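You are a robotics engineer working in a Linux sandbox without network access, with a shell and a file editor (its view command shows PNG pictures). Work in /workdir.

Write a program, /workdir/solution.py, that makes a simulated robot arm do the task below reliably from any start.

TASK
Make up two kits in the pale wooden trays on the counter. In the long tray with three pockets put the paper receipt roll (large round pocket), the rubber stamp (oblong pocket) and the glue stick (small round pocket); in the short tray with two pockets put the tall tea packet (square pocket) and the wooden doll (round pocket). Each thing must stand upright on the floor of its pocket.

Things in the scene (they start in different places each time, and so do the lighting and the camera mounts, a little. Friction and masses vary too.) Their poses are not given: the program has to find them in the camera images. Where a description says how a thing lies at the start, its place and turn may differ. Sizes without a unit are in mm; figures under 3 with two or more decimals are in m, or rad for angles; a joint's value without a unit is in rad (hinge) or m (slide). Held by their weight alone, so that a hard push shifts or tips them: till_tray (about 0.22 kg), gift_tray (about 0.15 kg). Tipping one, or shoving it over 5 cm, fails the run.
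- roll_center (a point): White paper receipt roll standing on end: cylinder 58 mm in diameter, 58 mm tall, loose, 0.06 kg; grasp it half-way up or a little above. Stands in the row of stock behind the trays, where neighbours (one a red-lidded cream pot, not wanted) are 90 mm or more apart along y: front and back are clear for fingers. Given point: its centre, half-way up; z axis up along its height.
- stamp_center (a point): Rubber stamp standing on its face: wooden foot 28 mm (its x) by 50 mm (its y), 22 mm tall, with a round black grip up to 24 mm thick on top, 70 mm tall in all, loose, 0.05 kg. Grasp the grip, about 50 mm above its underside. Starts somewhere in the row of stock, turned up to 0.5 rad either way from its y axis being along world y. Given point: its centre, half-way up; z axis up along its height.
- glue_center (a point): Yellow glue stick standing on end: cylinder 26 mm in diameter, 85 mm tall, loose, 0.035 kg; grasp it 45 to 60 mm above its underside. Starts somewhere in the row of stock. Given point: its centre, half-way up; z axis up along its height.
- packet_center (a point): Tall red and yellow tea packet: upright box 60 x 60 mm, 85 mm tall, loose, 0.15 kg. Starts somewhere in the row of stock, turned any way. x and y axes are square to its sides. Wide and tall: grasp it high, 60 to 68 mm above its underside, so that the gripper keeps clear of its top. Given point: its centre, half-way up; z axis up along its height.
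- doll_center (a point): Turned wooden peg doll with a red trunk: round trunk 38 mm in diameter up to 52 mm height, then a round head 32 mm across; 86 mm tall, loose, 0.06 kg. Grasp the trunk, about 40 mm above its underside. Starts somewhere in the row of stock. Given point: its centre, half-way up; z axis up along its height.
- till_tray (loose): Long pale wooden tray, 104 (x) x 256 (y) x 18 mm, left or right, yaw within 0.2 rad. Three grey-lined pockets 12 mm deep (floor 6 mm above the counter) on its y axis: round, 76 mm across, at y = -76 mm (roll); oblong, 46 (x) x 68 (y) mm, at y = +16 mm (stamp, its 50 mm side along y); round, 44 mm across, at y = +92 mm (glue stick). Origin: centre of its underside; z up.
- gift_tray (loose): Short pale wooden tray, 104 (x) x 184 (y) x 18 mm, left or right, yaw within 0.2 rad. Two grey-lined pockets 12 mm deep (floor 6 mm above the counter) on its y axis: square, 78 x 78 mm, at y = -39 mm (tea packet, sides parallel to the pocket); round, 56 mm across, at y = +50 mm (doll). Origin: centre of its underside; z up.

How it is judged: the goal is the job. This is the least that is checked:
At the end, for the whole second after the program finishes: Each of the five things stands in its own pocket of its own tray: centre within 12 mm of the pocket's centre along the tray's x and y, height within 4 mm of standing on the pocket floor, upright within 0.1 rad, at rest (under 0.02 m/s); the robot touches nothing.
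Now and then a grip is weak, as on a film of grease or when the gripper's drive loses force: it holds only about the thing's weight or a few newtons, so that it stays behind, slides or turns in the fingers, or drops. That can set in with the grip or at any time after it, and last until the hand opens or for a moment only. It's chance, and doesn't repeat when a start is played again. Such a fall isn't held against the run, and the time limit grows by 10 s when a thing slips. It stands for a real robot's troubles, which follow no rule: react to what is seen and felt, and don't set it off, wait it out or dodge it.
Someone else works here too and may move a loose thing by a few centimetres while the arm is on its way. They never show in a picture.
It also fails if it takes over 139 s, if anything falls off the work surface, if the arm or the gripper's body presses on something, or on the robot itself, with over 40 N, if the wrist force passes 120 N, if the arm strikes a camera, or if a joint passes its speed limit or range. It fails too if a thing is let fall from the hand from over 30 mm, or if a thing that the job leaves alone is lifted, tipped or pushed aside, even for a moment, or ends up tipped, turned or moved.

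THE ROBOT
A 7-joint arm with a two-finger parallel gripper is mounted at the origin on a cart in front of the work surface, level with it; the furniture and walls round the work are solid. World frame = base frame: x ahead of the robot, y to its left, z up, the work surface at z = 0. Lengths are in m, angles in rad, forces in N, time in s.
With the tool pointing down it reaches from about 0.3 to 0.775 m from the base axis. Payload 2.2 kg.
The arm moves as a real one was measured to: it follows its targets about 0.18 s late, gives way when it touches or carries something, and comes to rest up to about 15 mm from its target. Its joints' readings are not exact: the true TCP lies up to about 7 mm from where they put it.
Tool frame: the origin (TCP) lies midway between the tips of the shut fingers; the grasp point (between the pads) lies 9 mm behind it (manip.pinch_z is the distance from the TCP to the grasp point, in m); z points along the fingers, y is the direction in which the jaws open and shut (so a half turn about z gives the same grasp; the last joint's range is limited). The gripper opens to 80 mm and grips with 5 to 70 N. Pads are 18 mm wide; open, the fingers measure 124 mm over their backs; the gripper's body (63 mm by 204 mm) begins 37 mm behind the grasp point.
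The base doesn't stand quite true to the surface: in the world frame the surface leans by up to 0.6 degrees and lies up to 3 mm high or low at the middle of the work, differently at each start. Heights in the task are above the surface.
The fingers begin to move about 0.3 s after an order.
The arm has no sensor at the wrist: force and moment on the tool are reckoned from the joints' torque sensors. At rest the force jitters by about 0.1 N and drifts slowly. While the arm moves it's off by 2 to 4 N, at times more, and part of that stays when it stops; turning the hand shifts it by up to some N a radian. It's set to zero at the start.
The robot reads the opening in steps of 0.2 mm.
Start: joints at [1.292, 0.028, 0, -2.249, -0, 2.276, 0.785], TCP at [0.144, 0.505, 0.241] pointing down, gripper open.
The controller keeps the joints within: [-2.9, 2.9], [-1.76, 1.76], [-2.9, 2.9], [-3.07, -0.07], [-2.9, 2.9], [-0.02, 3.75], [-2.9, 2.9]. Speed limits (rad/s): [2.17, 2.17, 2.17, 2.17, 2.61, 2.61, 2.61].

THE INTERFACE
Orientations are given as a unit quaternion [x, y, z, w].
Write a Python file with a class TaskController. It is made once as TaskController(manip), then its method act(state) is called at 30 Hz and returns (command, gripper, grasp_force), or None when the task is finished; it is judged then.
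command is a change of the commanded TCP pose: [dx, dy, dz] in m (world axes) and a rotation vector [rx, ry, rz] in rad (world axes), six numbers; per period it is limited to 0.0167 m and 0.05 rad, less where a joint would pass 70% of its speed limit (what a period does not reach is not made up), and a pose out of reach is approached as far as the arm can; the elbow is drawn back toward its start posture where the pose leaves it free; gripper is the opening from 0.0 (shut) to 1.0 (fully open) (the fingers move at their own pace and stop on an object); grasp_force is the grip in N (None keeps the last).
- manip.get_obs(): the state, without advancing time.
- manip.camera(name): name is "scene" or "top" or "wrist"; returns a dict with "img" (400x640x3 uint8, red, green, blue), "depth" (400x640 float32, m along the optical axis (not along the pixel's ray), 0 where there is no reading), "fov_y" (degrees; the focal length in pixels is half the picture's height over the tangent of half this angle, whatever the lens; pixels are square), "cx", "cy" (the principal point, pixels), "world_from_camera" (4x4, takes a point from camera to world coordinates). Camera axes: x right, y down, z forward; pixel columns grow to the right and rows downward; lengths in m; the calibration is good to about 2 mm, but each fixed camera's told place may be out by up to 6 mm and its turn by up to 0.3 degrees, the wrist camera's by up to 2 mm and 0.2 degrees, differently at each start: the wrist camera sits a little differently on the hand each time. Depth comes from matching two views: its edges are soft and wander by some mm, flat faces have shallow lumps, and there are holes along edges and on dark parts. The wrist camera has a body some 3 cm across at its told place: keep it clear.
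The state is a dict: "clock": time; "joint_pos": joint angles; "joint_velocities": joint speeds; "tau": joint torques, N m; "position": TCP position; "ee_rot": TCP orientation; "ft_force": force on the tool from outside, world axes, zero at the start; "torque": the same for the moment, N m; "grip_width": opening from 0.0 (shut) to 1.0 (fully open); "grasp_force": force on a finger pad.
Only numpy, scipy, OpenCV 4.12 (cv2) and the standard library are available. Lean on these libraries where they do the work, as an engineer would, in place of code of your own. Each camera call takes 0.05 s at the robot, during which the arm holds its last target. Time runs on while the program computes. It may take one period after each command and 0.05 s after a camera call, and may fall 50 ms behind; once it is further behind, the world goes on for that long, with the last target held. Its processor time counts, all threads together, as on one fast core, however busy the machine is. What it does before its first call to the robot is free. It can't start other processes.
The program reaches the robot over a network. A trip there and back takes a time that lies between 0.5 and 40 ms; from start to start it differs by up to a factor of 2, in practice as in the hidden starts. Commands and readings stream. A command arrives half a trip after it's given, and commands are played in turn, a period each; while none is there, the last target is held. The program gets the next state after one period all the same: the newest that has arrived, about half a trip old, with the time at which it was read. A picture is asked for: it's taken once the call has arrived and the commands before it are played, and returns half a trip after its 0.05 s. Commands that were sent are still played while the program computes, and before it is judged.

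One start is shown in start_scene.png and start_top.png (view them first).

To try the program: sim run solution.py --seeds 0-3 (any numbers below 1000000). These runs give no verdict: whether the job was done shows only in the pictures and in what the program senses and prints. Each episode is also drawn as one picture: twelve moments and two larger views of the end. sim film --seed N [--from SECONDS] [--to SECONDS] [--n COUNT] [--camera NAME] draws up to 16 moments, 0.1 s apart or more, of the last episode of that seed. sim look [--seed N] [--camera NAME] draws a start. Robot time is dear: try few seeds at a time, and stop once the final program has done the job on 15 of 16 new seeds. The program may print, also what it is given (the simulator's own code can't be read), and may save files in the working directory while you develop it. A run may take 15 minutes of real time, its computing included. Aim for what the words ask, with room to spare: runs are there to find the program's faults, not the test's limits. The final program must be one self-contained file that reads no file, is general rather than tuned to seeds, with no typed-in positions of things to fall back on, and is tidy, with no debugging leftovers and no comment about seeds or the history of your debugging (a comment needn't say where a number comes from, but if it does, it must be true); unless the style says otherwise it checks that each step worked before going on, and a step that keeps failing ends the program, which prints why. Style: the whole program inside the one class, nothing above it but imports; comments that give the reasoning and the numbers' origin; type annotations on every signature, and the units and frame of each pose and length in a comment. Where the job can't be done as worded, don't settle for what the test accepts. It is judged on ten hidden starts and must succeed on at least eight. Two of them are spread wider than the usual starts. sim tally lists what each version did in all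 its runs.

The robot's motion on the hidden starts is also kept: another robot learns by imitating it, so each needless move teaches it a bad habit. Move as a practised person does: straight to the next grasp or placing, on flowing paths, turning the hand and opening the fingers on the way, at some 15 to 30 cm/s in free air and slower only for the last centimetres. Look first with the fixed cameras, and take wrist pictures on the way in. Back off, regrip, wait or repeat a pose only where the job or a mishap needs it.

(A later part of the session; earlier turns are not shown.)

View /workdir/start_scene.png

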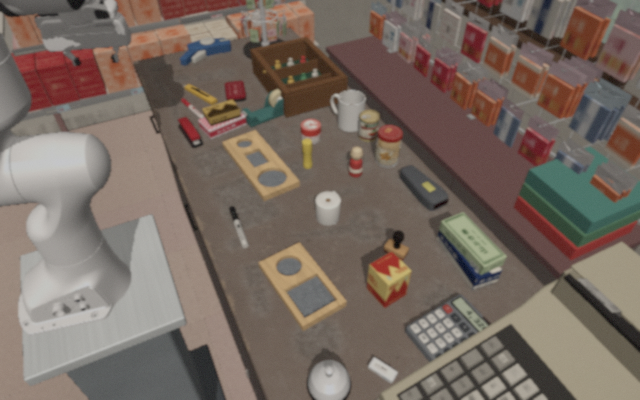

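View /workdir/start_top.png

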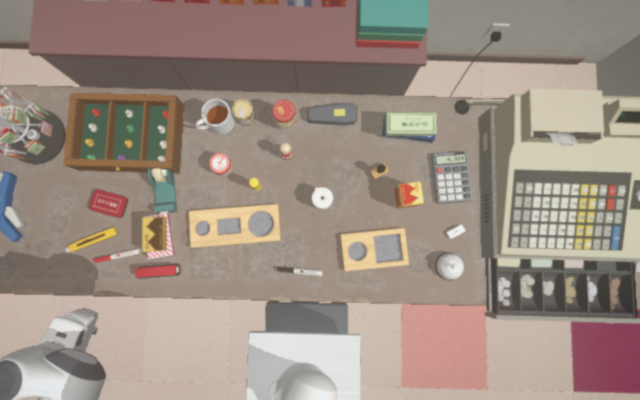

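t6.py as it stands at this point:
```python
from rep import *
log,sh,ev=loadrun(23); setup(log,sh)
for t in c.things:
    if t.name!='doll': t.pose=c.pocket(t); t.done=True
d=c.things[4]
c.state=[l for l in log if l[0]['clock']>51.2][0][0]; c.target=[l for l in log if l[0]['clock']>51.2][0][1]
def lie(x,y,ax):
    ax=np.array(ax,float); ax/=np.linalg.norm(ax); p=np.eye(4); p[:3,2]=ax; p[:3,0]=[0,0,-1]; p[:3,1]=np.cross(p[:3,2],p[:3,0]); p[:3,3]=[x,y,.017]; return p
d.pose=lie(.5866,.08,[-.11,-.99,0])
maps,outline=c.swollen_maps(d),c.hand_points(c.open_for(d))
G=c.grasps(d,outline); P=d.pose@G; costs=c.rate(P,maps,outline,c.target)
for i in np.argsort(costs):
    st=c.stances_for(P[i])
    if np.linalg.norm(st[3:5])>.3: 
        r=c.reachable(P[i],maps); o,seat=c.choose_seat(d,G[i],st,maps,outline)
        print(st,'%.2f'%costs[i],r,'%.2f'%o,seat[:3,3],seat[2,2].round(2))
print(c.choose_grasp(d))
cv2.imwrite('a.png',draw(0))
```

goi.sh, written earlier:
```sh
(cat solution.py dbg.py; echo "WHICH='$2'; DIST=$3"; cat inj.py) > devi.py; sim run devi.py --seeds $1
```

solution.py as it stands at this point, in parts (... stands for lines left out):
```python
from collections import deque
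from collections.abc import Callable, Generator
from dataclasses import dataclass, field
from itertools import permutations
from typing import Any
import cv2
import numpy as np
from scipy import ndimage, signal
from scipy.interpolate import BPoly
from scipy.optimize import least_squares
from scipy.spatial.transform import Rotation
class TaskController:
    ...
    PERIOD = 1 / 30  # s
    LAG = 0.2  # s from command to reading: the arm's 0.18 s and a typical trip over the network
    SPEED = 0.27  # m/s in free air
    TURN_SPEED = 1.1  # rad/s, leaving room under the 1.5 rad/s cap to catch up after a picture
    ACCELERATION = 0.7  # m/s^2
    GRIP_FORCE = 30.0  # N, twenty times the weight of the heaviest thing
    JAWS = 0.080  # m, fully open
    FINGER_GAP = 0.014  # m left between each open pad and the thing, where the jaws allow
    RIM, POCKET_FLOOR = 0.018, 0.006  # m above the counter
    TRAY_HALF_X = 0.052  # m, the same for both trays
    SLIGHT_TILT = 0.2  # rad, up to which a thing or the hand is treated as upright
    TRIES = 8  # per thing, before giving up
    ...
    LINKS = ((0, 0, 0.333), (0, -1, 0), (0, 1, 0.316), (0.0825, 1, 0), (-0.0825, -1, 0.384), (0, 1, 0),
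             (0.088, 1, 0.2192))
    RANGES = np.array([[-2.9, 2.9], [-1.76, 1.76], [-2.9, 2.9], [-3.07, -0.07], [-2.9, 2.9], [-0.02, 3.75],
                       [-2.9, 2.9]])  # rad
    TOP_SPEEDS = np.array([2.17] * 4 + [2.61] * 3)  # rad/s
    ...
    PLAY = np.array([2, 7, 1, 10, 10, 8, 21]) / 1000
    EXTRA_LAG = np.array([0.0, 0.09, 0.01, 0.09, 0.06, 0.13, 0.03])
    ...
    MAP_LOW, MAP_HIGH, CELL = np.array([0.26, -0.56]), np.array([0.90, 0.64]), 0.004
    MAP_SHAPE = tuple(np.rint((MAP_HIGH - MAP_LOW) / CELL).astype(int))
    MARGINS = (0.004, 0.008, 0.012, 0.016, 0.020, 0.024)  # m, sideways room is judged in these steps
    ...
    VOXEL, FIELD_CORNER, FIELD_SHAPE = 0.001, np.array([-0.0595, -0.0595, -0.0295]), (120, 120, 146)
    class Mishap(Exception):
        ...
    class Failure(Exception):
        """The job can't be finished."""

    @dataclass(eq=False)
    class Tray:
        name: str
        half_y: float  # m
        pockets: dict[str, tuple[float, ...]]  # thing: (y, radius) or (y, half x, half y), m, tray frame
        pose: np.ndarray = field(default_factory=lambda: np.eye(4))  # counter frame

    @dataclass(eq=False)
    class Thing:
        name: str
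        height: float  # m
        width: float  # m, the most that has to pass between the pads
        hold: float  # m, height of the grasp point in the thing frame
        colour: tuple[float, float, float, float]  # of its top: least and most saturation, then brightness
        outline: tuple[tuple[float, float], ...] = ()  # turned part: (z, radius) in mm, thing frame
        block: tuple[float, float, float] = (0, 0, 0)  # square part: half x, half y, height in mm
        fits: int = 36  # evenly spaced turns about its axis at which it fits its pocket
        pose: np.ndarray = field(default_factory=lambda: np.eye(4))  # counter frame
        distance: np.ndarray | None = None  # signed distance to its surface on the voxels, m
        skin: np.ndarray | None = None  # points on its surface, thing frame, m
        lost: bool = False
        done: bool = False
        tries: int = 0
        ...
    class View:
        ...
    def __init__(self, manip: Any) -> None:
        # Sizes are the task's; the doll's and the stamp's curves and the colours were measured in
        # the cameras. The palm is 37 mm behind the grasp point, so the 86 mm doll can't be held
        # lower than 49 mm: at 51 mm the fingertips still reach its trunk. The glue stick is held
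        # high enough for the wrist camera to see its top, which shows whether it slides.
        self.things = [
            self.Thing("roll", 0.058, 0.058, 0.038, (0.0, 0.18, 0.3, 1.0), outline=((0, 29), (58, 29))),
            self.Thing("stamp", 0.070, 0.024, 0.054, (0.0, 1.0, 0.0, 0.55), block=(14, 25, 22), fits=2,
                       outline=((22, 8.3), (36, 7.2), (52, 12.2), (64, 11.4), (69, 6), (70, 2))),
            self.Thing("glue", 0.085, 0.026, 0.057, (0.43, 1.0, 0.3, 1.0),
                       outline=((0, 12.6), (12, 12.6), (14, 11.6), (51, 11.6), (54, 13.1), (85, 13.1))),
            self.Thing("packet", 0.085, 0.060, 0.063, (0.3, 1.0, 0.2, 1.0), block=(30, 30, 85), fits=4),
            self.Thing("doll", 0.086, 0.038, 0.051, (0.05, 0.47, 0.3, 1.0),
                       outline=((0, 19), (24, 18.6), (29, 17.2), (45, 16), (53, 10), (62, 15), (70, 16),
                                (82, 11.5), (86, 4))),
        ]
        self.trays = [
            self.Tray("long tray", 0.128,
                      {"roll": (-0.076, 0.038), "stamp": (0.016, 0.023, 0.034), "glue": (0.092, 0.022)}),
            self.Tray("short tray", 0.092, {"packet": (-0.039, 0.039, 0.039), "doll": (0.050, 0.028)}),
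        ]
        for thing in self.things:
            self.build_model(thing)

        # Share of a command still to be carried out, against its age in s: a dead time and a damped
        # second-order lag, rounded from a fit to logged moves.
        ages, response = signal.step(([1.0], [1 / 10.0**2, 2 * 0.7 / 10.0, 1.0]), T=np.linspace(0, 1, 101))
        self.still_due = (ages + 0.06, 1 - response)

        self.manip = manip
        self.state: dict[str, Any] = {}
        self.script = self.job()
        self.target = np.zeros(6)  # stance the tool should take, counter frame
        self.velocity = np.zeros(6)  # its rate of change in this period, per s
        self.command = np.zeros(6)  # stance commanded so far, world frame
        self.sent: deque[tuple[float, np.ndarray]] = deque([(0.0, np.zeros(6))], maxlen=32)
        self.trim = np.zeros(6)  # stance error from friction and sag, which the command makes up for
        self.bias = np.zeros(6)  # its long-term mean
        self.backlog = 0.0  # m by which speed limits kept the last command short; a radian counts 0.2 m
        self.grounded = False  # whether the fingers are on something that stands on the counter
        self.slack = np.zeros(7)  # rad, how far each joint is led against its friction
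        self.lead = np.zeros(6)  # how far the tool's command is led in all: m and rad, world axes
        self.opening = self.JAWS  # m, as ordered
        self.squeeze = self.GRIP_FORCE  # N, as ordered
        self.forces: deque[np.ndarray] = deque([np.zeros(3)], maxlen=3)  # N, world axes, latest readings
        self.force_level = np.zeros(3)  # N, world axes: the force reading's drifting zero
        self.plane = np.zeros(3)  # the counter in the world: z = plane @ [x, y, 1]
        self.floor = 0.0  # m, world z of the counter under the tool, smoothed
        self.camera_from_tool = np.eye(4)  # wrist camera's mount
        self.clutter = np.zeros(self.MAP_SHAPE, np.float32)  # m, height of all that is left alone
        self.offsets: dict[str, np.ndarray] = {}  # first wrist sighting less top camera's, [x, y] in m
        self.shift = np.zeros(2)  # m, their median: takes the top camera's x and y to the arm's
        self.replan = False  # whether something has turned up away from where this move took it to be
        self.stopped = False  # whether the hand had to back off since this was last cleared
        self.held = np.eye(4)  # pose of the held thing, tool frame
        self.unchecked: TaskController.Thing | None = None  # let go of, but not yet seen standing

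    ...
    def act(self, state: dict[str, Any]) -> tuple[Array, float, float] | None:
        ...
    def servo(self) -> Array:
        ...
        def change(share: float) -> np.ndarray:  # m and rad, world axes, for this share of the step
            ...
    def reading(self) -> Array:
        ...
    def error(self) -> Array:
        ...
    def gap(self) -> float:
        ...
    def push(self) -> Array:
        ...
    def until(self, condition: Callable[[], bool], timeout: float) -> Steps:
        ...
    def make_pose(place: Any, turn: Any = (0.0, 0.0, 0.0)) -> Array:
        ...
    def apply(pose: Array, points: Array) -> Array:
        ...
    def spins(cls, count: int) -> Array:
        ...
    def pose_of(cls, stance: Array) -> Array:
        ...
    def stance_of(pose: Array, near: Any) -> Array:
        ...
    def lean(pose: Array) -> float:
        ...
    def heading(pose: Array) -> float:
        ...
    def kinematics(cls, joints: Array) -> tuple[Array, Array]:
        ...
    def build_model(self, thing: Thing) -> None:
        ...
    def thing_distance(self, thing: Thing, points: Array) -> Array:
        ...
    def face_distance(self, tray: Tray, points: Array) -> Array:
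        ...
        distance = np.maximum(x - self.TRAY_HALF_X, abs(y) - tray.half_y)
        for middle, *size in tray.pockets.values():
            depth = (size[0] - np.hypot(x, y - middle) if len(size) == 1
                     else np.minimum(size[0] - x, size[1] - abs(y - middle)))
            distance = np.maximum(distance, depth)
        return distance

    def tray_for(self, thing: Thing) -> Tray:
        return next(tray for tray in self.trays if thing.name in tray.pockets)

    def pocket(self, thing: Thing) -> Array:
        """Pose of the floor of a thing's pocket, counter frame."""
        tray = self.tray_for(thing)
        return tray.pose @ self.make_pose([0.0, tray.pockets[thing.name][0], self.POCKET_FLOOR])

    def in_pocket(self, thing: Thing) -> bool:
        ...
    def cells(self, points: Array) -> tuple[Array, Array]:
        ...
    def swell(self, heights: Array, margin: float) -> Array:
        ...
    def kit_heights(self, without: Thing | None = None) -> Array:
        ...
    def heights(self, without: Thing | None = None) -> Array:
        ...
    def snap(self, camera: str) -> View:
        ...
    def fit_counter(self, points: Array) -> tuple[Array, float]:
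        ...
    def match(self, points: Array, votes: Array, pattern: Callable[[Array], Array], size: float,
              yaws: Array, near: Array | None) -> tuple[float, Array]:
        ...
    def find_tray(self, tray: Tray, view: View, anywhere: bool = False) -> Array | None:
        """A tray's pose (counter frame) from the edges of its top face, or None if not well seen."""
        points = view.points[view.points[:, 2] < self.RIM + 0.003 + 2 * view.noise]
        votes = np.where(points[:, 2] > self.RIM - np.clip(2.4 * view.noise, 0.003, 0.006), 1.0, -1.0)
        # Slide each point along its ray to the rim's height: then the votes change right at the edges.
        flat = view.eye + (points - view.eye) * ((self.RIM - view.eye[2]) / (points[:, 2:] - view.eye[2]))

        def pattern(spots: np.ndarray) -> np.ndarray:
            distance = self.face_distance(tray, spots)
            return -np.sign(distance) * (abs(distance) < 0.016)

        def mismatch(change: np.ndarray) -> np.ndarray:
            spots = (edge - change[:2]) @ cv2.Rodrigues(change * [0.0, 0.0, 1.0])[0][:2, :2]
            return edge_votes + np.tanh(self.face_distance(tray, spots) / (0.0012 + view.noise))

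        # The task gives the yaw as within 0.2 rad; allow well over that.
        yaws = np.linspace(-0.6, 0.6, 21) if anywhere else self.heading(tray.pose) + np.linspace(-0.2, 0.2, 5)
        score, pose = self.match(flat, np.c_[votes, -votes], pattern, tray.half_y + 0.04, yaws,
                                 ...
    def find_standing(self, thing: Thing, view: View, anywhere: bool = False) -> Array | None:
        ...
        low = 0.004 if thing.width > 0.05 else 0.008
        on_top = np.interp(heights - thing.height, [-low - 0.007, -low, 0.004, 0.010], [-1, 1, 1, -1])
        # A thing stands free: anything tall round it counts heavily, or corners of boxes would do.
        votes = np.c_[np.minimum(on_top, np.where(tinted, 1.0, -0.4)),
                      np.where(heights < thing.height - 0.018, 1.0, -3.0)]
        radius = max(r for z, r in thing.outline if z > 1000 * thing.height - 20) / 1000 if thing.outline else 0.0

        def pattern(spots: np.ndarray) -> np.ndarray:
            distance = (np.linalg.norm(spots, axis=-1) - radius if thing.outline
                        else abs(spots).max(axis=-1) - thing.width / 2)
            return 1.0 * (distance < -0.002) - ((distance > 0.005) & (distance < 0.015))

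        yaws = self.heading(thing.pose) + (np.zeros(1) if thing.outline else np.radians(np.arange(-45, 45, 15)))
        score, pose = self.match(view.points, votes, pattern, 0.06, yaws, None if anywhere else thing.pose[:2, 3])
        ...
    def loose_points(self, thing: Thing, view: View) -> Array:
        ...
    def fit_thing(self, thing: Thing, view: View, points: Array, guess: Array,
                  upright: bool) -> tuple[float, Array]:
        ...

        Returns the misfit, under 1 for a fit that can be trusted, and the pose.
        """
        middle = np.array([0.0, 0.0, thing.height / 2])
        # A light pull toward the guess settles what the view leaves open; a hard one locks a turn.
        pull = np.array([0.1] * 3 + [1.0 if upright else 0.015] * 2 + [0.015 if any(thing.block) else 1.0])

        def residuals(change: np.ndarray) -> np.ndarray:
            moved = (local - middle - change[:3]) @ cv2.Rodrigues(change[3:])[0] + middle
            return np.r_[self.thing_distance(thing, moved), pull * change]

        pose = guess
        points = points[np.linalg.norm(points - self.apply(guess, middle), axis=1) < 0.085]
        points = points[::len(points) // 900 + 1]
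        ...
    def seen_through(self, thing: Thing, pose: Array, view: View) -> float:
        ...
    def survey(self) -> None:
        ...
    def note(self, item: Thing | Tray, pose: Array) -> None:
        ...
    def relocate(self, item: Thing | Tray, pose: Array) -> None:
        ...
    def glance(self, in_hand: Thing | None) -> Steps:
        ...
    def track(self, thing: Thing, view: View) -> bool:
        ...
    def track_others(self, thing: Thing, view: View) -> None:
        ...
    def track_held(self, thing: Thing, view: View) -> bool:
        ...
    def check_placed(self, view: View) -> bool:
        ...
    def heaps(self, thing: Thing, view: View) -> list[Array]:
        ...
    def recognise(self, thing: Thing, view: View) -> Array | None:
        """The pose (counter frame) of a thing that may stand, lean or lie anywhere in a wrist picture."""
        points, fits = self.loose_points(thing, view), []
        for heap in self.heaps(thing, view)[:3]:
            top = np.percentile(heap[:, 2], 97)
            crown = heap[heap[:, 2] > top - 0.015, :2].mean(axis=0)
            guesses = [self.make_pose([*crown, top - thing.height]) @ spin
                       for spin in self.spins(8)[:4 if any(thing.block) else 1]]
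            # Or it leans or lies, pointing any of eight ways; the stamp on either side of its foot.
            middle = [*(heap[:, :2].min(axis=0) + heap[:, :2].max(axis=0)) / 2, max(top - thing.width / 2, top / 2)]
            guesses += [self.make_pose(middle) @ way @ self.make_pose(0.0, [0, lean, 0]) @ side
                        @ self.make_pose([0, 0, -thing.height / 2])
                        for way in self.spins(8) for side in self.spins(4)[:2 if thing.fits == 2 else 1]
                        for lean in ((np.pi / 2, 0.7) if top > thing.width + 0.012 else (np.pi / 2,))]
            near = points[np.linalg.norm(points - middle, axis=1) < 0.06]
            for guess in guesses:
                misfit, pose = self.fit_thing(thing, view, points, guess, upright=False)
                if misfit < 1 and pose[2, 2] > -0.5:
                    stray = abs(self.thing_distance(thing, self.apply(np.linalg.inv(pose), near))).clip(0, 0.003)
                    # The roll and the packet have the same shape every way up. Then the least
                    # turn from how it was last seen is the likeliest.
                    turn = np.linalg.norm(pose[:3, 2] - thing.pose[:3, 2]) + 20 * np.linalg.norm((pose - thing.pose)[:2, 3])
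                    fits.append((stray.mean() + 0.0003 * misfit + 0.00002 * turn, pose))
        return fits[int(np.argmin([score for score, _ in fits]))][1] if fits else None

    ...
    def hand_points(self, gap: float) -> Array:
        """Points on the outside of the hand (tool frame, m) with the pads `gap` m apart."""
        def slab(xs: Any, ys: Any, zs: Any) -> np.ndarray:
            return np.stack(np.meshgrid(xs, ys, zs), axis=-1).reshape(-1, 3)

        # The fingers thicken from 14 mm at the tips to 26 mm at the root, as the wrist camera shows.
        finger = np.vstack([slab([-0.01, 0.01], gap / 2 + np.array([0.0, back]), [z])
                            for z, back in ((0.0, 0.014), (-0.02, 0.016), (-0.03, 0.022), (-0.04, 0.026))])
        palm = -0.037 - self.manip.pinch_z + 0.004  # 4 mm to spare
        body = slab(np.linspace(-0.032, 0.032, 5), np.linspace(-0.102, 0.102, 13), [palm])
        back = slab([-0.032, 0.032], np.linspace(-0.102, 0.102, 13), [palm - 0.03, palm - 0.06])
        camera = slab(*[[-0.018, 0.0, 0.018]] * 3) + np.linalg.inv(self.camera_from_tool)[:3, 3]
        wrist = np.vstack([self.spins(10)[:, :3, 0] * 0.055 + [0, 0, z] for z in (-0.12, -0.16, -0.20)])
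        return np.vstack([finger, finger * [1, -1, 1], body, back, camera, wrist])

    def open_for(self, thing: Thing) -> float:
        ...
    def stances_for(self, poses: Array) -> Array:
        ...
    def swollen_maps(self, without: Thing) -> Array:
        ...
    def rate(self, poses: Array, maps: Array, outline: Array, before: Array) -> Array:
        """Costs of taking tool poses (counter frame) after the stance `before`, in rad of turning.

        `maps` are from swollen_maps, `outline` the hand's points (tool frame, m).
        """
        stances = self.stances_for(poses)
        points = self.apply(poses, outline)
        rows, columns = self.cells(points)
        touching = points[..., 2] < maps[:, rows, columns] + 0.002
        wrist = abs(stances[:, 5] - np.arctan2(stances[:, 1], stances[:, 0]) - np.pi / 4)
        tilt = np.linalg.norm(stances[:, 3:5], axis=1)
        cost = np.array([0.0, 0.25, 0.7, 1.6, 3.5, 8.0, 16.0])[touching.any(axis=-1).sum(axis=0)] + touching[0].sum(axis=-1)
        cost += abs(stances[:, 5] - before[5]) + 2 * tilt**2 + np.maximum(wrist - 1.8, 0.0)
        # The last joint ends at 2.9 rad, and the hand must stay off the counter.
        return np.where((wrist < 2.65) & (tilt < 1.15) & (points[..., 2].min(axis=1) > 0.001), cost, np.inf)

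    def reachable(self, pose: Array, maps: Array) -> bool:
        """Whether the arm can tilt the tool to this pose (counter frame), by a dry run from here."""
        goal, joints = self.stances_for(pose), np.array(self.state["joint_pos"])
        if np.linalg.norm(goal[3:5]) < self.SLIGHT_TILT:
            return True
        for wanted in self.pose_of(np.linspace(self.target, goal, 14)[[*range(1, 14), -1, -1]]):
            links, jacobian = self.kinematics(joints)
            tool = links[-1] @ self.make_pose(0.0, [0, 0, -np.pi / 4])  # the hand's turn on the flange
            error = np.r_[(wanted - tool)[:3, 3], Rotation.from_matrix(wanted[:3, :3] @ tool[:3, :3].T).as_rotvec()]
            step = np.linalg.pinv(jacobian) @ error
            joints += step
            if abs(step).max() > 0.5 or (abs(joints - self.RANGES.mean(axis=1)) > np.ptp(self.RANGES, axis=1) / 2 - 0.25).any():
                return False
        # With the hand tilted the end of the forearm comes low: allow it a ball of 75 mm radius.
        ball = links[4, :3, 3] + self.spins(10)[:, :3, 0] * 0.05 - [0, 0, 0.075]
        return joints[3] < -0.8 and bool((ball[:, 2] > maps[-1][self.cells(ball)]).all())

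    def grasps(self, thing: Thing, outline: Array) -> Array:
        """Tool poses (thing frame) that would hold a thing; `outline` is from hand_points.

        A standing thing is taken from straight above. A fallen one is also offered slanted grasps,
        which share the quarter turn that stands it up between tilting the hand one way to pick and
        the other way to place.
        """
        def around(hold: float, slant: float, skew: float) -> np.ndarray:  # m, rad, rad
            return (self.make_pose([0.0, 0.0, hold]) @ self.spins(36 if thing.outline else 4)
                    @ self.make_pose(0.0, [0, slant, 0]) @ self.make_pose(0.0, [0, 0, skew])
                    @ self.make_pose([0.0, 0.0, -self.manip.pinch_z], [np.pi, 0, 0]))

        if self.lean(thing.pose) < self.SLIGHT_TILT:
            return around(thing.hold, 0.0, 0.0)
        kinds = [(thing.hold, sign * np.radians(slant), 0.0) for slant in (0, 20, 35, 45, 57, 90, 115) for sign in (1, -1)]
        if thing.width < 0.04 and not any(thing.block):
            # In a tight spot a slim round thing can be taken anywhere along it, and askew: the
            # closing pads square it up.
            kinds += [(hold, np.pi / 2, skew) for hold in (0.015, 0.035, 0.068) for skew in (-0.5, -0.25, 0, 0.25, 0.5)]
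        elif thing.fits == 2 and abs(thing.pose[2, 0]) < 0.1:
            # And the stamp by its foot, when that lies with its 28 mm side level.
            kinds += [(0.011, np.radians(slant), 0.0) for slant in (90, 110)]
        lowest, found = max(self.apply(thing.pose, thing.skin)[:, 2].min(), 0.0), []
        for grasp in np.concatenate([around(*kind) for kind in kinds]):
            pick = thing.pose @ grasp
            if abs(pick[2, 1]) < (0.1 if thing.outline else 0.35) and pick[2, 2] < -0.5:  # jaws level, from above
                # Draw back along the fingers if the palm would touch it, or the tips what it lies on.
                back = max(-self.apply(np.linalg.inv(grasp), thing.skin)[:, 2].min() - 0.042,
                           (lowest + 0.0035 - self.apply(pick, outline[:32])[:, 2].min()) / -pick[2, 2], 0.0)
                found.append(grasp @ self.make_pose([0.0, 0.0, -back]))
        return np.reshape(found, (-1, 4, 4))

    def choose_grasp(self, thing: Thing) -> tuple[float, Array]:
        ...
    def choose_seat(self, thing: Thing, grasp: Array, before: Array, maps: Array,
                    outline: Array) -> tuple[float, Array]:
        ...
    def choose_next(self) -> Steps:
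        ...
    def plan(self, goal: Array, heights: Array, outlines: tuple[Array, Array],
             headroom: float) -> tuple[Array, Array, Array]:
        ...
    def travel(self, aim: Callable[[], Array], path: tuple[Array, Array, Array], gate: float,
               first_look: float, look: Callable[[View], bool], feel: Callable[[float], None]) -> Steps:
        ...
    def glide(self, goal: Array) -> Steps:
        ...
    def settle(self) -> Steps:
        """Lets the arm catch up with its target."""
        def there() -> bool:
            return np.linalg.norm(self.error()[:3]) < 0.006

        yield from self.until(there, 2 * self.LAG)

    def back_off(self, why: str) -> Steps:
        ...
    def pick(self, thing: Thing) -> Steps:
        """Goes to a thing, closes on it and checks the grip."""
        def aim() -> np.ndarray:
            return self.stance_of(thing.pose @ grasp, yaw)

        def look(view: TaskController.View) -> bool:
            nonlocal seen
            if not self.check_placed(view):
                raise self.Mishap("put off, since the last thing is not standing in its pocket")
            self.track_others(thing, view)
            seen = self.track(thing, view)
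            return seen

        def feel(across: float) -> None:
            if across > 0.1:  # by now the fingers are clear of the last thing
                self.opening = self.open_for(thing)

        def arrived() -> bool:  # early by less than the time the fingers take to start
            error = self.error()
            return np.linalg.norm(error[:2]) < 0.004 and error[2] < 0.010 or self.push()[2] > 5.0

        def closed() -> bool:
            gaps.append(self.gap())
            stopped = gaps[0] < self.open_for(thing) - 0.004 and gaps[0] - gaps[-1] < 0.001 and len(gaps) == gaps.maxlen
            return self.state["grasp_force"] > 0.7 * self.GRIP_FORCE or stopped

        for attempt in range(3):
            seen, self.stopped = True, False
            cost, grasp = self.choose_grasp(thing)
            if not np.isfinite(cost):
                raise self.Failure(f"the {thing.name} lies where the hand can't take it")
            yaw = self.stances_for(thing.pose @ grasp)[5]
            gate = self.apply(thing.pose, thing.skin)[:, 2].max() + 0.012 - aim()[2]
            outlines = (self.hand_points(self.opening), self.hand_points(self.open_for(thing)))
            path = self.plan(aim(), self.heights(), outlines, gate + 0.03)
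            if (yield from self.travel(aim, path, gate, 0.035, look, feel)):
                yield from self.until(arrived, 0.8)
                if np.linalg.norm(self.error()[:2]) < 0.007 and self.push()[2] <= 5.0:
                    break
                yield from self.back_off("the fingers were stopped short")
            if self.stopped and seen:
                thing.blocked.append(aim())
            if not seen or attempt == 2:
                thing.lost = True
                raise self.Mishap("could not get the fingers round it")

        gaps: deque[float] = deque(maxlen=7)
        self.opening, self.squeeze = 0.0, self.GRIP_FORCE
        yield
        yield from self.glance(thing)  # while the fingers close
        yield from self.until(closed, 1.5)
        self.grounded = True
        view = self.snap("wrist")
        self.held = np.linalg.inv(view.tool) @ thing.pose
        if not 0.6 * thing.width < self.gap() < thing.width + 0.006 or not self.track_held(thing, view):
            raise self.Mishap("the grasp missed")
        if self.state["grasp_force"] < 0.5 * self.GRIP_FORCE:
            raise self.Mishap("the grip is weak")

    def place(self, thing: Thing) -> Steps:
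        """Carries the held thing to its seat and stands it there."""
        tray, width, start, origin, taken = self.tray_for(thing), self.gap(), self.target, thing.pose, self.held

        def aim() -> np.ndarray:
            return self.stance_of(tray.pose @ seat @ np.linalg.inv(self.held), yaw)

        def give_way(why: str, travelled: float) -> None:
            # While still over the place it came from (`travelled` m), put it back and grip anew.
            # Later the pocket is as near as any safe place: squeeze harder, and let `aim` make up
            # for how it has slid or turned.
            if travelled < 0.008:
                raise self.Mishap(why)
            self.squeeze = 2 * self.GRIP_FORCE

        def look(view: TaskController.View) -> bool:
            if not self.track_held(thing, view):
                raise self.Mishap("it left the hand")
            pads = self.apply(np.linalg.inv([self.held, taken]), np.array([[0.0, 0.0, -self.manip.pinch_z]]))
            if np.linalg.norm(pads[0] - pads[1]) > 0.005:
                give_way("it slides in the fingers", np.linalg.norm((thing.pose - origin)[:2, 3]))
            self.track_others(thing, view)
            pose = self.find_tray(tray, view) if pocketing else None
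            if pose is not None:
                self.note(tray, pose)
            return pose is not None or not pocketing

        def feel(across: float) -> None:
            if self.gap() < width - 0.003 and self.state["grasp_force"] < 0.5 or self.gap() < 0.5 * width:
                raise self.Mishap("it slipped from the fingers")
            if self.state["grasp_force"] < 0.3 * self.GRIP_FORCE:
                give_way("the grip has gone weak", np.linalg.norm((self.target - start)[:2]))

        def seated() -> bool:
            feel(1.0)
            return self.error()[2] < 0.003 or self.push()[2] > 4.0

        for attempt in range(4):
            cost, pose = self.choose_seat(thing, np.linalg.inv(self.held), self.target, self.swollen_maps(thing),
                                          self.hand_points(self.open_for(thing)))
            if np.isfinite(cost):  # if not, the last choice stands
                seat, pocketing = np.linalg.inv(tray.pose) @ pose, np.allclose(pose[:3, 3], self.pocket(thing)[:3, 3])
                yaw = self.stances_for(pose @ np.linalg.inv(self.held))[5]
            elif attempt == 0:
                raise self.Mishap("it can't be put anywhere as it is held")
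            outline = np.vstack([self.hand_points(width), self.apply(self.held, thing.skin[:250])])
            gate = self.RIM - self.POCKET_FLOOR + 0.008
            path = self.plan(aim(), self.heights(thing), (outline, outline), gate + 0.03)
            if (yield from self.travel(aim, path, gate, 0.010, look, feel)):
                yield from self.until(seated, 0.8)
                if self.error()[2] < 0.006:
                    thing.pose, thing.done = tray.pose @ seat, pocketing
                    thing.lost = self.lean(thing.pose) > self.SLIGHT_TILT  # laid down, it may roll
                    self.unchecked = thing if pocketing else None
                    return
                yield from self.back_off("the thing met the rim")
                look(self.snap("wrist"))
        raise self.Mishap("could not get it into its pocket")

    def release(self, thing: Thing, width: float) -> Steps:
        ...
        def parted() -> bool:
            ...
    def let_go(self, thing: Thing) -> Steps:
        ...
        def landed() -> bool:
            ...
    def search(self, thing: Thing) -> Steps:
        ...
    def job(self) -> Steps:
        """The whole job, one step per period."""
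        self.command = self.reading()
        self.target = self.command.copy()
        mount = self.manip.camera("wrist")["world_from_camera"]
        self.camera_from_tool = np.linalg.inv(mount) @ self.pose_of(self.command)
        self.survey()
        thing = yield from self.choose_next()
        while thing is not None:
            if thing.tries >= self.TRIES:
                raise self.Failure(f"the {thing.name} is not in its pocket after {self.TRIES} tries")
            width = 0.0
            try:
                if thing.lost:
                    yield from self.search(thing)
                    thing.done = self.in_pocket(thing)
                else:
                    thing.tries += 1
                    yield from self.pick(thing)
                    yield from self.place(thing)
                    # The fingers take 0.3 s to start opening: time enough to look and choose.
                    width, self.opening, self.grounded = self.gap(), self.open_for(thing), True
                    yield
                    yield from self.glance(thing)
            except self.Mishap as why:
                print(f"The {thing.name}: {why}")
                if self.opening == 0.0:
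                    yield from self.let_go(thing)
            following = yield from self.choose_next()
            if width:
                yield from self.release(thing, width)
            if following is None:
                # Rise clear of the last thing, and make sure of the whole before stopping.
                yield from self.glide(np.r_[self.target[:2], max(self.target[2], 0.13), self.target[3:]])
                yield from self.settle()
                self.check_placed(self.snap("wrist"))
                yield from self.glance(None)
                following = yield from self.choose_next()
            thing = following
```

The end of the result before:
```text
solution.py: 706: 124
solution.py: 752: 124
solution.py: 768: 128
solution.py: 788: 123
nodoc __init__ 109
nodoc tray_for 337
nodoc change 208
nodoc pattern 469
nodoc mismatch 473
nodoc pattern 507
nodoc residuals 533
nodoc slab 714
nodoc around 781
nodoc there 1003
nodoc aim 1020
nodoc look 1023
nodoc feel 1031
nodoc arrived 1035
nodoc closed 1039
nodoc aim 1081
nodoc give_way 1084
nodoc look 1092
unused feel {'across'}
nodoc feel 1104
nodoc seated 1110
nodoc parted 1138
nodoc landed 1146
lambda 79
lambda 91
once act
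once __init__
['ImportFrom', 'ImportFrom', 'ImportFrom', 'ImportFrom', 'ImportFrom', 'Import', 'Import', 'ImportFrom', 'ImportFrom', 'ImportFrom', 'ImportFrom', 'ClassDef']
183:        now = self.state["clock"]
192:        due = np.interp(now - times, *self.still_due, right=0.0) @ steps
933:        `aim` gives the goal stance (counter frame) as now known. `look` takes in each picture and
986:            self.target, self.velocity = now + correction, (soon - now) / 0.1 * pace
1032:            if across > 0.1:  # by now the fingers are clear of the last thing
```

```bash
cd /workdir && python3 - <<'E'
s=open('solution.py').read()
def r(a,b,n=1):
    global s
    assert s.count(a)==n,(a,s.count(a))
    s=s.replace(a,b)
r("field(default_factory=lambda: np.eye(4))","field(default_factory=np.eye(4).copy)",2)
r("""                    turn = np.linalg.norm(pose[:3, 2] - thing.pose[:3, 2]) + 20 * np.linalg.norm((pose - thing.pose)[:2, 3])
""","""                    change = pose - thing.pose
                    turn = np.linalg.norm(change[:3, 2]) + 20 * np.linalg.norm(change[:2, 3])
""")
r("""        cost = np.array([0.0, 0.25, 0.7, 1.6, 3.5, 8.0, 16.0])[touching.any(axis=-1).sum(axis=0)] + touching[0].sum(axis=-1)
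        cost += abs(stances[:, 5] - before[5]) + 2 * tilt**2 + np.maximum(wrist - 1.8, 0.0)
""","""        # Each margin that is not kept about doubles the cost; inside the least, every point counts.
        cost = np.array([0.0, 0.25, 0.7, 1.6, 3.5, 8.0, 16.0])[touching.any(axis=-1).sum(axis=0)]
        cost += touching[0].sum(axis=-1)
        cost += abs(stances[:, 5] - before[5]) + 2 * tilt**2 + np.maximum(wrist - 1.8, 0.0)
""")
r("""            if abs(step).max() > 0.5 or (abs(joints - self.RANGES.mean(axis=1)) > np.ptp(self.RANGES, axis=1) / 2 - 0.25).any():
                return False
""","""            # A big step means a singularity is near. The real elbow drifts, so keep 0.25 rad to spare.
            if abs(step).max() > 0.5 or ((joints[:, None] - self.RANGES) * [1, -1] < 0.25).any():
                return False
""")
r("""        kinds = [(thing.hold, sign * np.radians(slant), 0.0) for slant in (0, 20, 35, 45, 57, 90, 115) for sign in (1, -1)]
""","""        kinds = [(thing.hold, sign * np.radians(slant), 0.0)
                 for slant in (0, 20, 35, 45, 57, 90, 115) for sign in (1, -1)]
""")
r("""        # Sizes are the task's; the doll's and the stamp's curves and the colours were measured in
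        # the cameras. The palm is 37 mm behind the grasp point, so the 86 mm doll can't be held
        # lower than 49 mm: at 51 mm the fingertips still reach its trunk. The glue stick is held
        # high enough for the wrist camera to see its top, which shows whether it slides.
""","""        # Sizes are the task's. The finer curves were measured in the cameras, and so were the colours,
        # with room added for the lighting. The palm is 37 mm behind the grasp point, so the 86 mm doll
        # can't be held lower than 49 mm: at 51 mm the fingertips still reach its trunk. The glue stick
        # is held high enough for the wrist camera to see its top, which shows whether it slides.
""")
r("""    def tray_for(self, thing: Thing) -> Tray:
""","""    def tray_for(self, thing: Thing) -> Tray:
        \"\"\"The tray that a thing belongs in.\"\"\"
""")
r("""        def pattern(spots: np.ndarray) -> np.ndarray:
            distance = self.face_distance""","""        def pattern(spots: np.ndarray) -> np.ndarray:  # spots: [x, y] in m, tray frame
            distance = self.face_distance""")
r("""        def mismatch(change: np.ndarray) -> np.ndarray:
""","""        def mismatch(change: np.ndarray) -> np.ndarray:  # change: [x, y, yaw] in m and rad, tray frame
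""")
r("""        def pattern(spots: np.ndarray) -> np.ndarray:
            distance = (np""","""        def pattern(spots: np.ndarray) -> np.ndarray:  # spots: [x, y] in m, thing frame
            distance = (np""")
r("""        def residuals(change: np.ndarray) -> np.ndarray:
""","""        def residuals(change: np.ndarray) -> np.ndarray:  # change: shift in m, turn in rad, thing frame
""")
r("""        def slab(xs: Any, ys: Any, zs: Any) -> np.ndarray:
""","""        def slab(xs: Any, ys: Any, zs: Any) -> np.ndarray:  # a grid of points, tool frame, m
""")
r("""        def aim() -> np.ndarray:
""","""        def aim() -> np.ndarray:  # stance, counter frame
""",2)
r("""        def feel(across: float) -> None:
            if self.gap() < width""","""        def feel(_across: float) -> None:
            if self.gap() < width""")
r("""        def closed() -> bool:
""","""        def closed() -> bool:  # the force is up or, if the grip is weak, the pads have stopped
""")
r("""        def seated() -> bool:
""","""        def seated() -> bool:  # it is down to within 3 mm, or the floor pushes back
""")
r("""        tray, width, start, origin, taken = self.tray_for(thing), self.gap(), self.target, thing.pose, self.held
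""","""        # As at the grasp: the gap (m), the stance and the thing's pose (counter frame), its pose in the tool frame.
        tray, width, start, origin, taken = self.tray_for(thing), self.gap(), self.target, thing.pose, self.held
""")
r("""            if np.isfinite(cost):  # if not, the last choice stands
                seat, pocketing = np.linalg.inv(tray.pose) @ pose, np.allclose(pose[:3, 3], self.pocket(thing)[:3, 3])
""","""            if np.isfinite(cost):  # if not, the last choice stands
                seat = np.linalg.inv(tray.pose) @ pose  # tray frame, so that it follows each sighting
                pocketing = np.allclose(pose[:3, 3], self.pocket(thing)[:3, 3])
""")
r("""        def there() -> bool:
            return np.linalg.norm(self.error()[:3]) < 0.006
""","""        def there() -> bool:
            return np.linalg.norm(self.error()[:3]) < 0.006  # m
""")
r("""            gate = self.apply(thing.pose, thing.skin)[:, 2].max() + 0.012 - aim()[2]
""","""            gate = self.apply(thing.pose, thing.skin)[:, 2].max() + 0.012 - aim()[2]  # m, tips 12 mm over its top
""")
r("""            gate = self.RIM - self.POCKET_FLOOR + 0.008
""","""            gate = self.RIM - self.POCKET_FLOOR + 0.008  # m, its underside 8 mm over the rim
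""")
r("""            width = 0.0
            try:""","""            width = 0.0  # m between the pads while they are still to leave a placed thing
            try:""")
open('solution.py','w').write(s)
E
awk 'length>120{print FILENAME": "FNR": "length}' solution.py; python3 t6.py | tail -5; sh goi.sh 13 "glue doll" 0.06
```

```text
[ 0.582  0.035  0.011  0.781 -0.087 -1.681] inf True 2.13 [0.612 0.048 0.   ] 1.0
(np.float64(7.717740615738531), array([[-0.   ,  0.   ,  1.   ,  0.009],
       [ 0.   ,  1.   ,  0.   , -0.   ],
       [-1.   ,  0.   , -0.   ,  0.035],
       [ 0.   ,  0.   ,  0.   ,  1.   ]]))
seed 13: ran (89.93 s, 2.5 s of it while the program computed)
  peaks (forces smoothed over 0.04 s; joint_speed as a share of its limit): {'wrist_N': 15.08, 'joint_speed': 0.58}; upsets: ['roll was moved 32 mm at 2.9 s']
  printed:
    The glue: it slipped from the fingers
    The doll: it left the hand
    The doll: the grasp missed
    The doll: the grip has gone weak
    Backing off: the fingers were stopped short
    Backing off: the fingers were stopped short
    log 26 [('roll', True, 1), ('stamp', True, 1), ('glue', True, 4), ('packet', True, 2), ('doll', True, 5)]
     roll True [-1.1 -0.7 -0.1]   stamp True [1.9 -2.3 0.0]   packet True [1.5 -2.1 0.1]   glue True [-2.0 -1.0 0.0]   doll True [1.3 -0.1 0.2]   packet True [3.4 -0.7 0.1] 
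    gates [3.7, 4.2, 2.4, 2.7, 2.0, 3.4, 5.3, 9.8, 2.6, 0.3, 2.9, 1.8, 13.7, 2.2, 3.4, 6.5, 2.4, 2.8, 3.4, 1.8, 18.2, 3.9, 2.8] extra [-0.6, 0.2, 0.4, 0.3, 0.5, 0.2, 0.4, 0.5, 0.8, 0.3, 0.4, 0.9, 0.6, 0.7, 0.3, 0.6, 0.4, 0.1, 0.5, 0.6, 0.6, 1.0, 0.1, 0.3, 0.2]
      3.40 !! relocate roll [-19. -28.]
      6.42 !! inject glue
      7.17 !! mishap glue it slipped from the fingers
      9.65 !! recognise #17 glue [492.9 92.3 12.5] yaw 2.43 lean 1.568 axis [-0.67 -0.74  0.  ]
      9.85 !! recognise #18 glue [492.8 92.1 12.7] yaw -0.82 lean 1.570 axis [-0.68 -0.74  0.  ]
     32.52 !! inject doll
     33.22 !! mishap doll it left the hand
     35.20 !! recognise #62 doll [557.6 232.1 17.7] yaw -1.18 lean 1.594 axis [ 0.02  1.   -0.02]
     35.40 !! recognise #63 doll [557.8 232.2 17.6] yaw -1.58 lean 1.593 axis [ 0.01  1.   -0.02]
     41.92 !! recognise #75 glue [583.1 121.4 12.7] yaw 1.64 lean 1.571 axis [ 0. -1. -0.]
     42.11 !! recognise #76 glue [582.9 121.3 12.6] yaw -1.17 lean 1.568 axis [ 0.01 -1.    0.  ]
     58.81 !! mishap doll the grasp missed
     60.96 !! recognise #108 doll [560.2 231.1 17.5] yaw -1.97 lean 1.591 axis [ 0.02  1.   -0.02]
     61.16 !! recognise #109 doll [560.2 231.1 17.6] yaw -1.98 lean 1.593 axis [ 0.02  1.   -0.02]
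     64.03 !! mishap doll the grip has gone weak
     66.12 !! recognise #117 doll [556.6 227.3 18.3] yaw -1.98 lean 1.597 axis [ 0.04  1.   -0.03]
     66.33 !! recognise #118 doll [556.7 227.4 18.2] yaw -1.20 lean 1.595 axis [ 0.04  1.   -0.02]
     67.80 !! back off the fingers were stopped short [-1.9 -1.8  5.2] [-1.1 -2.5  9.9  9.   2.6  5.9]
     70.51 !! back off the fingers were stopped short [-0.9 -3.6  5.8] [ -4.8  -4.7   9.1 -17.7  -2.2   7.1]
     73.35 !! relocate packet [ 0. 16.]
     77.25 !! relocate short tray [ 9. 13.]
seed 13 drawn, picture: /workdir/pics/film_38_13.png
1 run
```

View /workdir/pics/film_38_13.png

```bash
cd /workdir && awk '$1>54 && $1<78' data/e26.txt | grep -v " tray "
```

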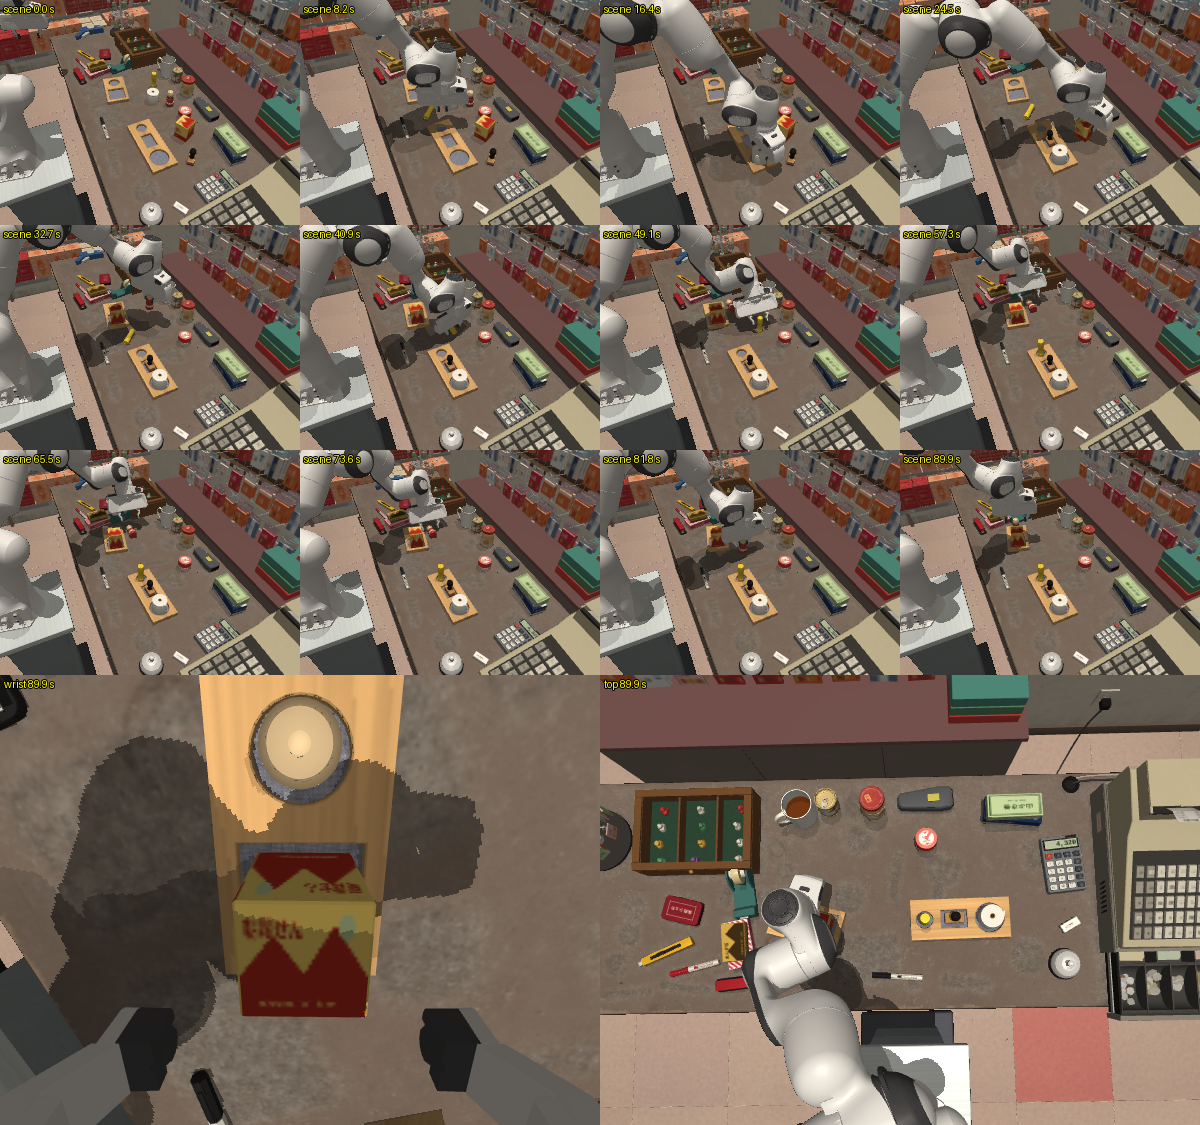

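```text
 54.16    fit #97 glue 0.03 thru 0.00 [471.4 -53.5 15.2] yaw -1.54 lean 0.012 tool [472. -55.  65.]
 54.16    held True [ 1.1  0.3 50. ] tilt 0.009 gap 25.2 F 30.0
 54.16 gate err [-1.9  1.1] bias [ 0.6  0.   0.3 -8.7 -2.3 -5. ]
 54.29 placed err [-2.7  0.2 -0.  -2.5 11.1  0.4] [-0.7  0.6  1. ]
 54.51    grasp doll 29.30
 54.67 PICK doll [552.6 227.7 17.1] yaw -1.58 lean 1.629
 54.67    grasp doll 29.30
 54.67 plan T 2.68 peak 147 goal [553. 275.   9.] [-0.63  0.01  1.56]
 55.46    fit #99 glue 0.05 thru 0.00 [471.4 -55.8 6.0] yaw -1.54 lean 0.005 tool [475. -54. 104.]
 55.46 FINAL glue True [-2.0 -1.0 0.0] yaw -1.57 lean 0.005
 55.46    fit #99 doll inf thru 0.00 [552.6 227.7 17.1] yaw -1.58 lean 1.629 tool [475. -54. 104.]
 55.94    fit #100 doll inf thru 0.00 [552.6 227.7 17.1] yaw -1.58 lean 1.629 tool [492.  21. 151.]
 56.38    fit #101 doll inf thru 0.00 [552.6 227.7 17.1] yaw -1.58 lean 1.629 tool [517. 128. 139.]
 56.90    fit #102 doll 0.07 thru 0.00 [557.8 232.8 17.6] yaw -1.59 lean 1.591 tool [542. 250.  90.]
 57.65    fit #103 doll 0.04 thru 0.00 [556.5 233.4 17.6] yaw -1.59 lean 1.593 tool [561. 279.  36.]
 57.65 gate err [ 2.8 -2. ] bias [-0.1 -0.1  0.4 -6.8 -0.9 -5.8]
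 58.81    fit #105 doll 2.19 thru 0.04 [558.7 243.5 18.0] yaw -1.50 lean 1.658 tool [556. 283.  21.]
 58.81    fit #105 doll 2.19 thru 0.04 [558.7 243.5 18.0] yaw -1.50 lean 1.658 tool [556. 283.  21.]
 58.81    fit #105 doll 2.11 thru 0.04 [558.8 243.1 17.9] yaw -0.84 lean 1.653 tool [556. 283.  21.]
 58.81    fit #105 doll 1.96 thru 0.25 [537.6 255.0 62.4] yaw -1.61 lean 2.301 tool [556. 283.  21.]
 58.81    fit #105 doll 3.27 thru 0.24 [560.0 264.6 13.1] yaw 0.50 lean 1.529 tool [556. 283.  21.]
 58.81    fit #105 doll 2.31 thru 0.30 [554.3 256.0 66.6] yaw -1.61 lean 2.385 tool [556. 283.  21.]
 58.81    held False [-4.   0.9 49.6] tilt 0.996 gap 24.7 F 26.1
 58.81 !! mishap doll the grasp missed
 58.93    fit #106 doll 2.28 thru 0.05 [560.1 243.4 17.6] yaw -1.48 lean 1.655 tool [557. 283.  20.]
 58.93    fit #106 doll 2.33 thru 0.05 [558.8 243.6 17.9] yaw -1.51 lean 1.658 tool [557. 283.  20.]
 58.93    fit #106 doll 2.21 thru 0.04 [559.4 243.2 17.7] yaw -0.85 lean 1.656 tool [557. 283.  20.]
 58.93    fit #106 doll 2.08 thru 0.27 [541.9 254.1 63.1] yaw -1.61 lean 2.315 tool [557. 283.  20.]
 58.93    fit #106 doll 3.13 thru 0.24 [558.6 263.8 13.6] yaw 0.42 lean 1.547 tool [557. 283.  20.]
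 58.93    fit #106 doll 2.19 thru 0.28 [557.0 255.8 67.0] yaw -1.61 lean 2.394 tool [557. 283.  20.]
 58.93    held False [-4.   0.9 49.6] tilt 0.996 gap 24.7 F 25.7
 60.96 !! recognise #108 doll [560.2 231.1 17.5] yaw -1.97 lean 1.591 axis [ 0.02  1.   -0.02]
 61.16 !! recognise #109 doll [560.2 231.1 17.6] yaw -1.98 lean 1.593 axis [ 0.02  1.   -0.02]
 61.27    grasp doll 27.20
 61.27 PICK doll [560.2 231.1 17.6] yaw -1.98 lean 1.593
 61.27    grasp doll 27.20
 61.27 plan T 1.25 peak 160 goal [561. 277.  10.] [-0.6   0.02  1.55]
 61.67    fit #110 doll 0.03 thru 0.00 [559.6 231.2 17.5] yaw -2.06 lean 1.589 tool [554. 281. 157.]
 62.09    fit #111 doll 0.01 thru 0.00 [558.2 231.7 17.6] yaw -2.00 lean 1.592 tool [557. 286.  97.]
 62.29 gate err [-6.5  0.1] bias [ 1.8 -0.4  2.1 -9.  -9.8 -9.2]
 62.71    fit #112 doll 0.06 thru 0.00 [556.4 232.1 17.6] yaw -1.99 lean 1.592 tool [558. 277.  27.]
 63.79    fit #114 doll 1.90 thru 0.04 [559.8 240.7 18.0] yaw -1.64 lean 1.650 tool [557. 278.  19.]
 63.79    fit #114 doll 1.90 thru 0.04 [559.8 240.7 18.0] yaw -1.64 lean 1.650 tool [557. 278.  19.]
 63.79    fit #114 doll 0.54 thru 0.00 [556.5 233.2 17.7] yaw -1.00 lean 1.598 tool [557. 278.  19.]
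 63.79    held True [-2.6 -1.3 44.8] tilt 1.018 gap 27.9 F 31.5
 63.79 gripped err [-0.2 -0.2  9.4 16.3  4.7 -1. ]
 63.79 PLACE doll
 63.79 plan T 2.56 peak 92 goal [549. 109.  45.] [1.02 0.06 1.58]
 64.03 !! mishap doll the grip has gone weak
 64.11    fit #115 doll 2.53 thru 0.08 [560.2 242.2 17.4] yaw -1.23 lean 1.650 tool [559. 279.  20.]
 64.11    fit #115 doll 2.57 thru 0.07 [560.8 242.1 17.5] yaw -1.29 lean 1.658 tool [559. 279.  20.]
 64.11    fit #115 doll 2.27 thru 0.07 [560.2 240.7 17.5] yaw -0.60 lean 1.644 tool [559. 279.  20.]
 64.11    fit #115 doll 3.17 thru 0.29 [542.8 249.7 55.6] yaw -1.57 lean 2.218 tool [559. 279.  20.]
 64.11    fit #115 doll 3.09 thru 0.25 [561.5 259.9 13.9] yaw 0.25 lean 1.553 tool [559. 279.  20.]
 64.11    fit #115 doll 5.53 thru 0.72 [558.3 258.6 54.8] yaw -1.61 lean 1.943 tool [559. 279.  20.]
 64.11    held False [-2.6 -1.3 44.8] tilt 1.018 gap 26.2 F 8.9
 66.12 !! recognise #117 doll [556.6 227.3 18.3] yaw -1.98 lean 1.597 axis [ 0.04  1.   -0.03]
 66.33 !! recognise #118 doll [556.7 227.4 18.2] yaw -1.20 lean 1.595 axis [ 0.04  1.   -0.02]
 66.44    grasp doll 27.22
 66.44 PICK doll [556.7 227.4 18.2] yaw -1.20 lean 1.595
 66.44    grasp doll 27.22
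 66.44 plan T 1.25 peak 160 goal [559. 273.  10.] [-0.6   0.02  1.53]
 66.77    fit #119 doll 0.08 thru 0.00 [556.8 227.4 18.3] yaw -1.24 lean 1.597 tool [554. 278. 155.]
 67.22    fit #120 doll 0.04 thru 0.00 [555.0 228.1 18.4] yaw -1.23 lean 1.597 tool [557. 279.  91.]
 67.38 gate err [-2.3  0.4] bias [ 1.8  0.3  4.3 -0.4 -5.8 -9.6]
 67.57    fit #121 doll 0.04 thru 0.00 [553.3 228.9 18.4] yaw -1.25 lean 1.598 tool [553. 272.  20.]
 67.80 !! back off the fingers were stopped short [-1.9 -1.8  5.2] [-1.1 -2.5  9.9  9.   2.6  5.9]
 68.33    grasp doll 29.71
 68.33 plan T 1.38 peak 55 goal [555. 280.   8.] [-0.03 -0.01  1.53]
 68.64    fit #122 doll 0.06 thru 0.00 [554.3 228.5 18.5] yaw -1.25 lean 1.598 tool [558. 276.  51.]
 68.99    fit #123 doll 0.04 thru 0.00 [553.6 228.6 18.4] yaw -1.24 lean 1.597 tool [564. 290.  47.]
 69.71    fit #124 doll 0.07 thru 0.00 [552.8 228.5 18.5] yaw -1.24 lean 1.598 tool [554. 280.  44.]
 69.71 gate err [-1.2  2.5] bias [  3.3   2.    3.2   3.8 -10.8  -9.2]
 70.51 !! back off the fingers were stopped short [-0.9 -3.6  5.8] [ -4.8  -4.7   9.1 -17.7  -2.2   7.1]
 71.08    grasp doll 33.22
 71.08 plan T 1.50 peak 67 goal [555. 275.  10.] [-0.6   0.01  1.53]
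 71.43    fit #125 doll 0.07 thru 0.00 [552.9 228.3 18.5] yaw -1.25 lean 1.599 tool [551. 274.  49.]
 71.74    fit #126 doll 0.07 thru 0.00 [553.4 228.0 18.5] yaw -1.24 lean 1.597 tool [544. 265.  62.]
 72.08    fit #127 doll 0.04 thru 0.00 [554.1 228.2 18.4] yaw -1.24 lean 1.597 tool [541. 262.  63.]
 72.75 gate err [3.  1.5] bias [ 1.1 -0.4  3.  -2.5 -2.2 -7.4]
 72.87    fit #128 doll 0.05 thru 0.00 [554.1 228.5 18.4] yaw -1.23 lean 1.597 tool [558. 275.  35.]
 73.35 !! relocate packet [ 0. 16.]
 73.99    fit #130 doll 2.88 thru 0.07 [557.2 245.5 17.7] yaw -1.42 lean 1.676 tool [555. 275.  19.]
 73.99    fit #130 doll 2.88 thru 0.07 [557.2 245.5 17.7] yaw -1.42 lean 1.676 tool [555. 275.  19.]
 73.99    fit #130 doll 0.29 thru 0.00 [553.8 228.9 18.5] yaw -0.68 lean 1.600 tool [555. 275.  19.]
 73.99    held True [-2.1 -0.9 46.2] tilt 1.004 gap 27.6 F 31.4
 73.99 gripped err [-0.4  0.7  9.3  6.  19.4 -5.2]
 73.99 PLACE doll
 73.99 plan T 2.53 peak 90 goal [549. 110.  46.] [1.   0.06 1.6 ]
 74.58    fit #131 doll 0.68 thru 0.06 [558.8 229.0 23.4] yaw -0.68 lean 1.611 tool [559. 273.  24.]
 74.58    held True [-2.8 -2.  44.4] tilt 1.017 gap 27.4 F 26.6
 75.10    fit #132 doll 0.05 thru 0.00 [572.6 218.8 55.5] yaw 1.33 lean 1.213 tool [572. 262.  74.]
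 75.10    held True [-1.9 -0.5 46.6] tilt 0.996 gap 27.4 F 26.6
 75.68    fit #133 doll 0.04 thru 0.00 [550.4 160.7 40.3] yaw 1.53 lean 0.701 tool [552. 189.  77.]
 75.68    held True [-2.  -0.4 46.6] tilt 0.998 gap 27.4 F 26.7
 76.26    fit #134 doll 0.03 thru 0.00 [527.7 130.4 39.9] yaw 1.61 lean 0.179 tool [531. 136.  86.]
 76.26    held True [-2.  -0.3 46.6] tilt 1.009 gap 27.4 F 26.7
 76.93    fit #135 doll 0.06 thru 0.00 [548.0 112.0 15.1] yaw 1.59 lean 0.037 tool [548. 112.  62.]
 76.93    held True [-1.9 -0.3 46.7] tilt 1.013 gap 27.4 F 26.8
 76.93 gate err [0.3 1.7] bias [-0.7  0.   3.2 -1.4  5.1 -8.2]
 77.10 placed err [  0.9   1.5   1.  -30.9  12.6  13.8] [-0.4 -2.  -2.3]
 77.35    grasp packet 0.32
 77.38    grasp doll 0.39
 77.48 PICK doll [548.0 112.0 0.0] yaw 1.57 lean 0.000
 77.48    grasp doll 0.39
 77.48 plan T 2.16 peak 115 goal [548. 112.  42.] [-0.   -0.    1.57]
```

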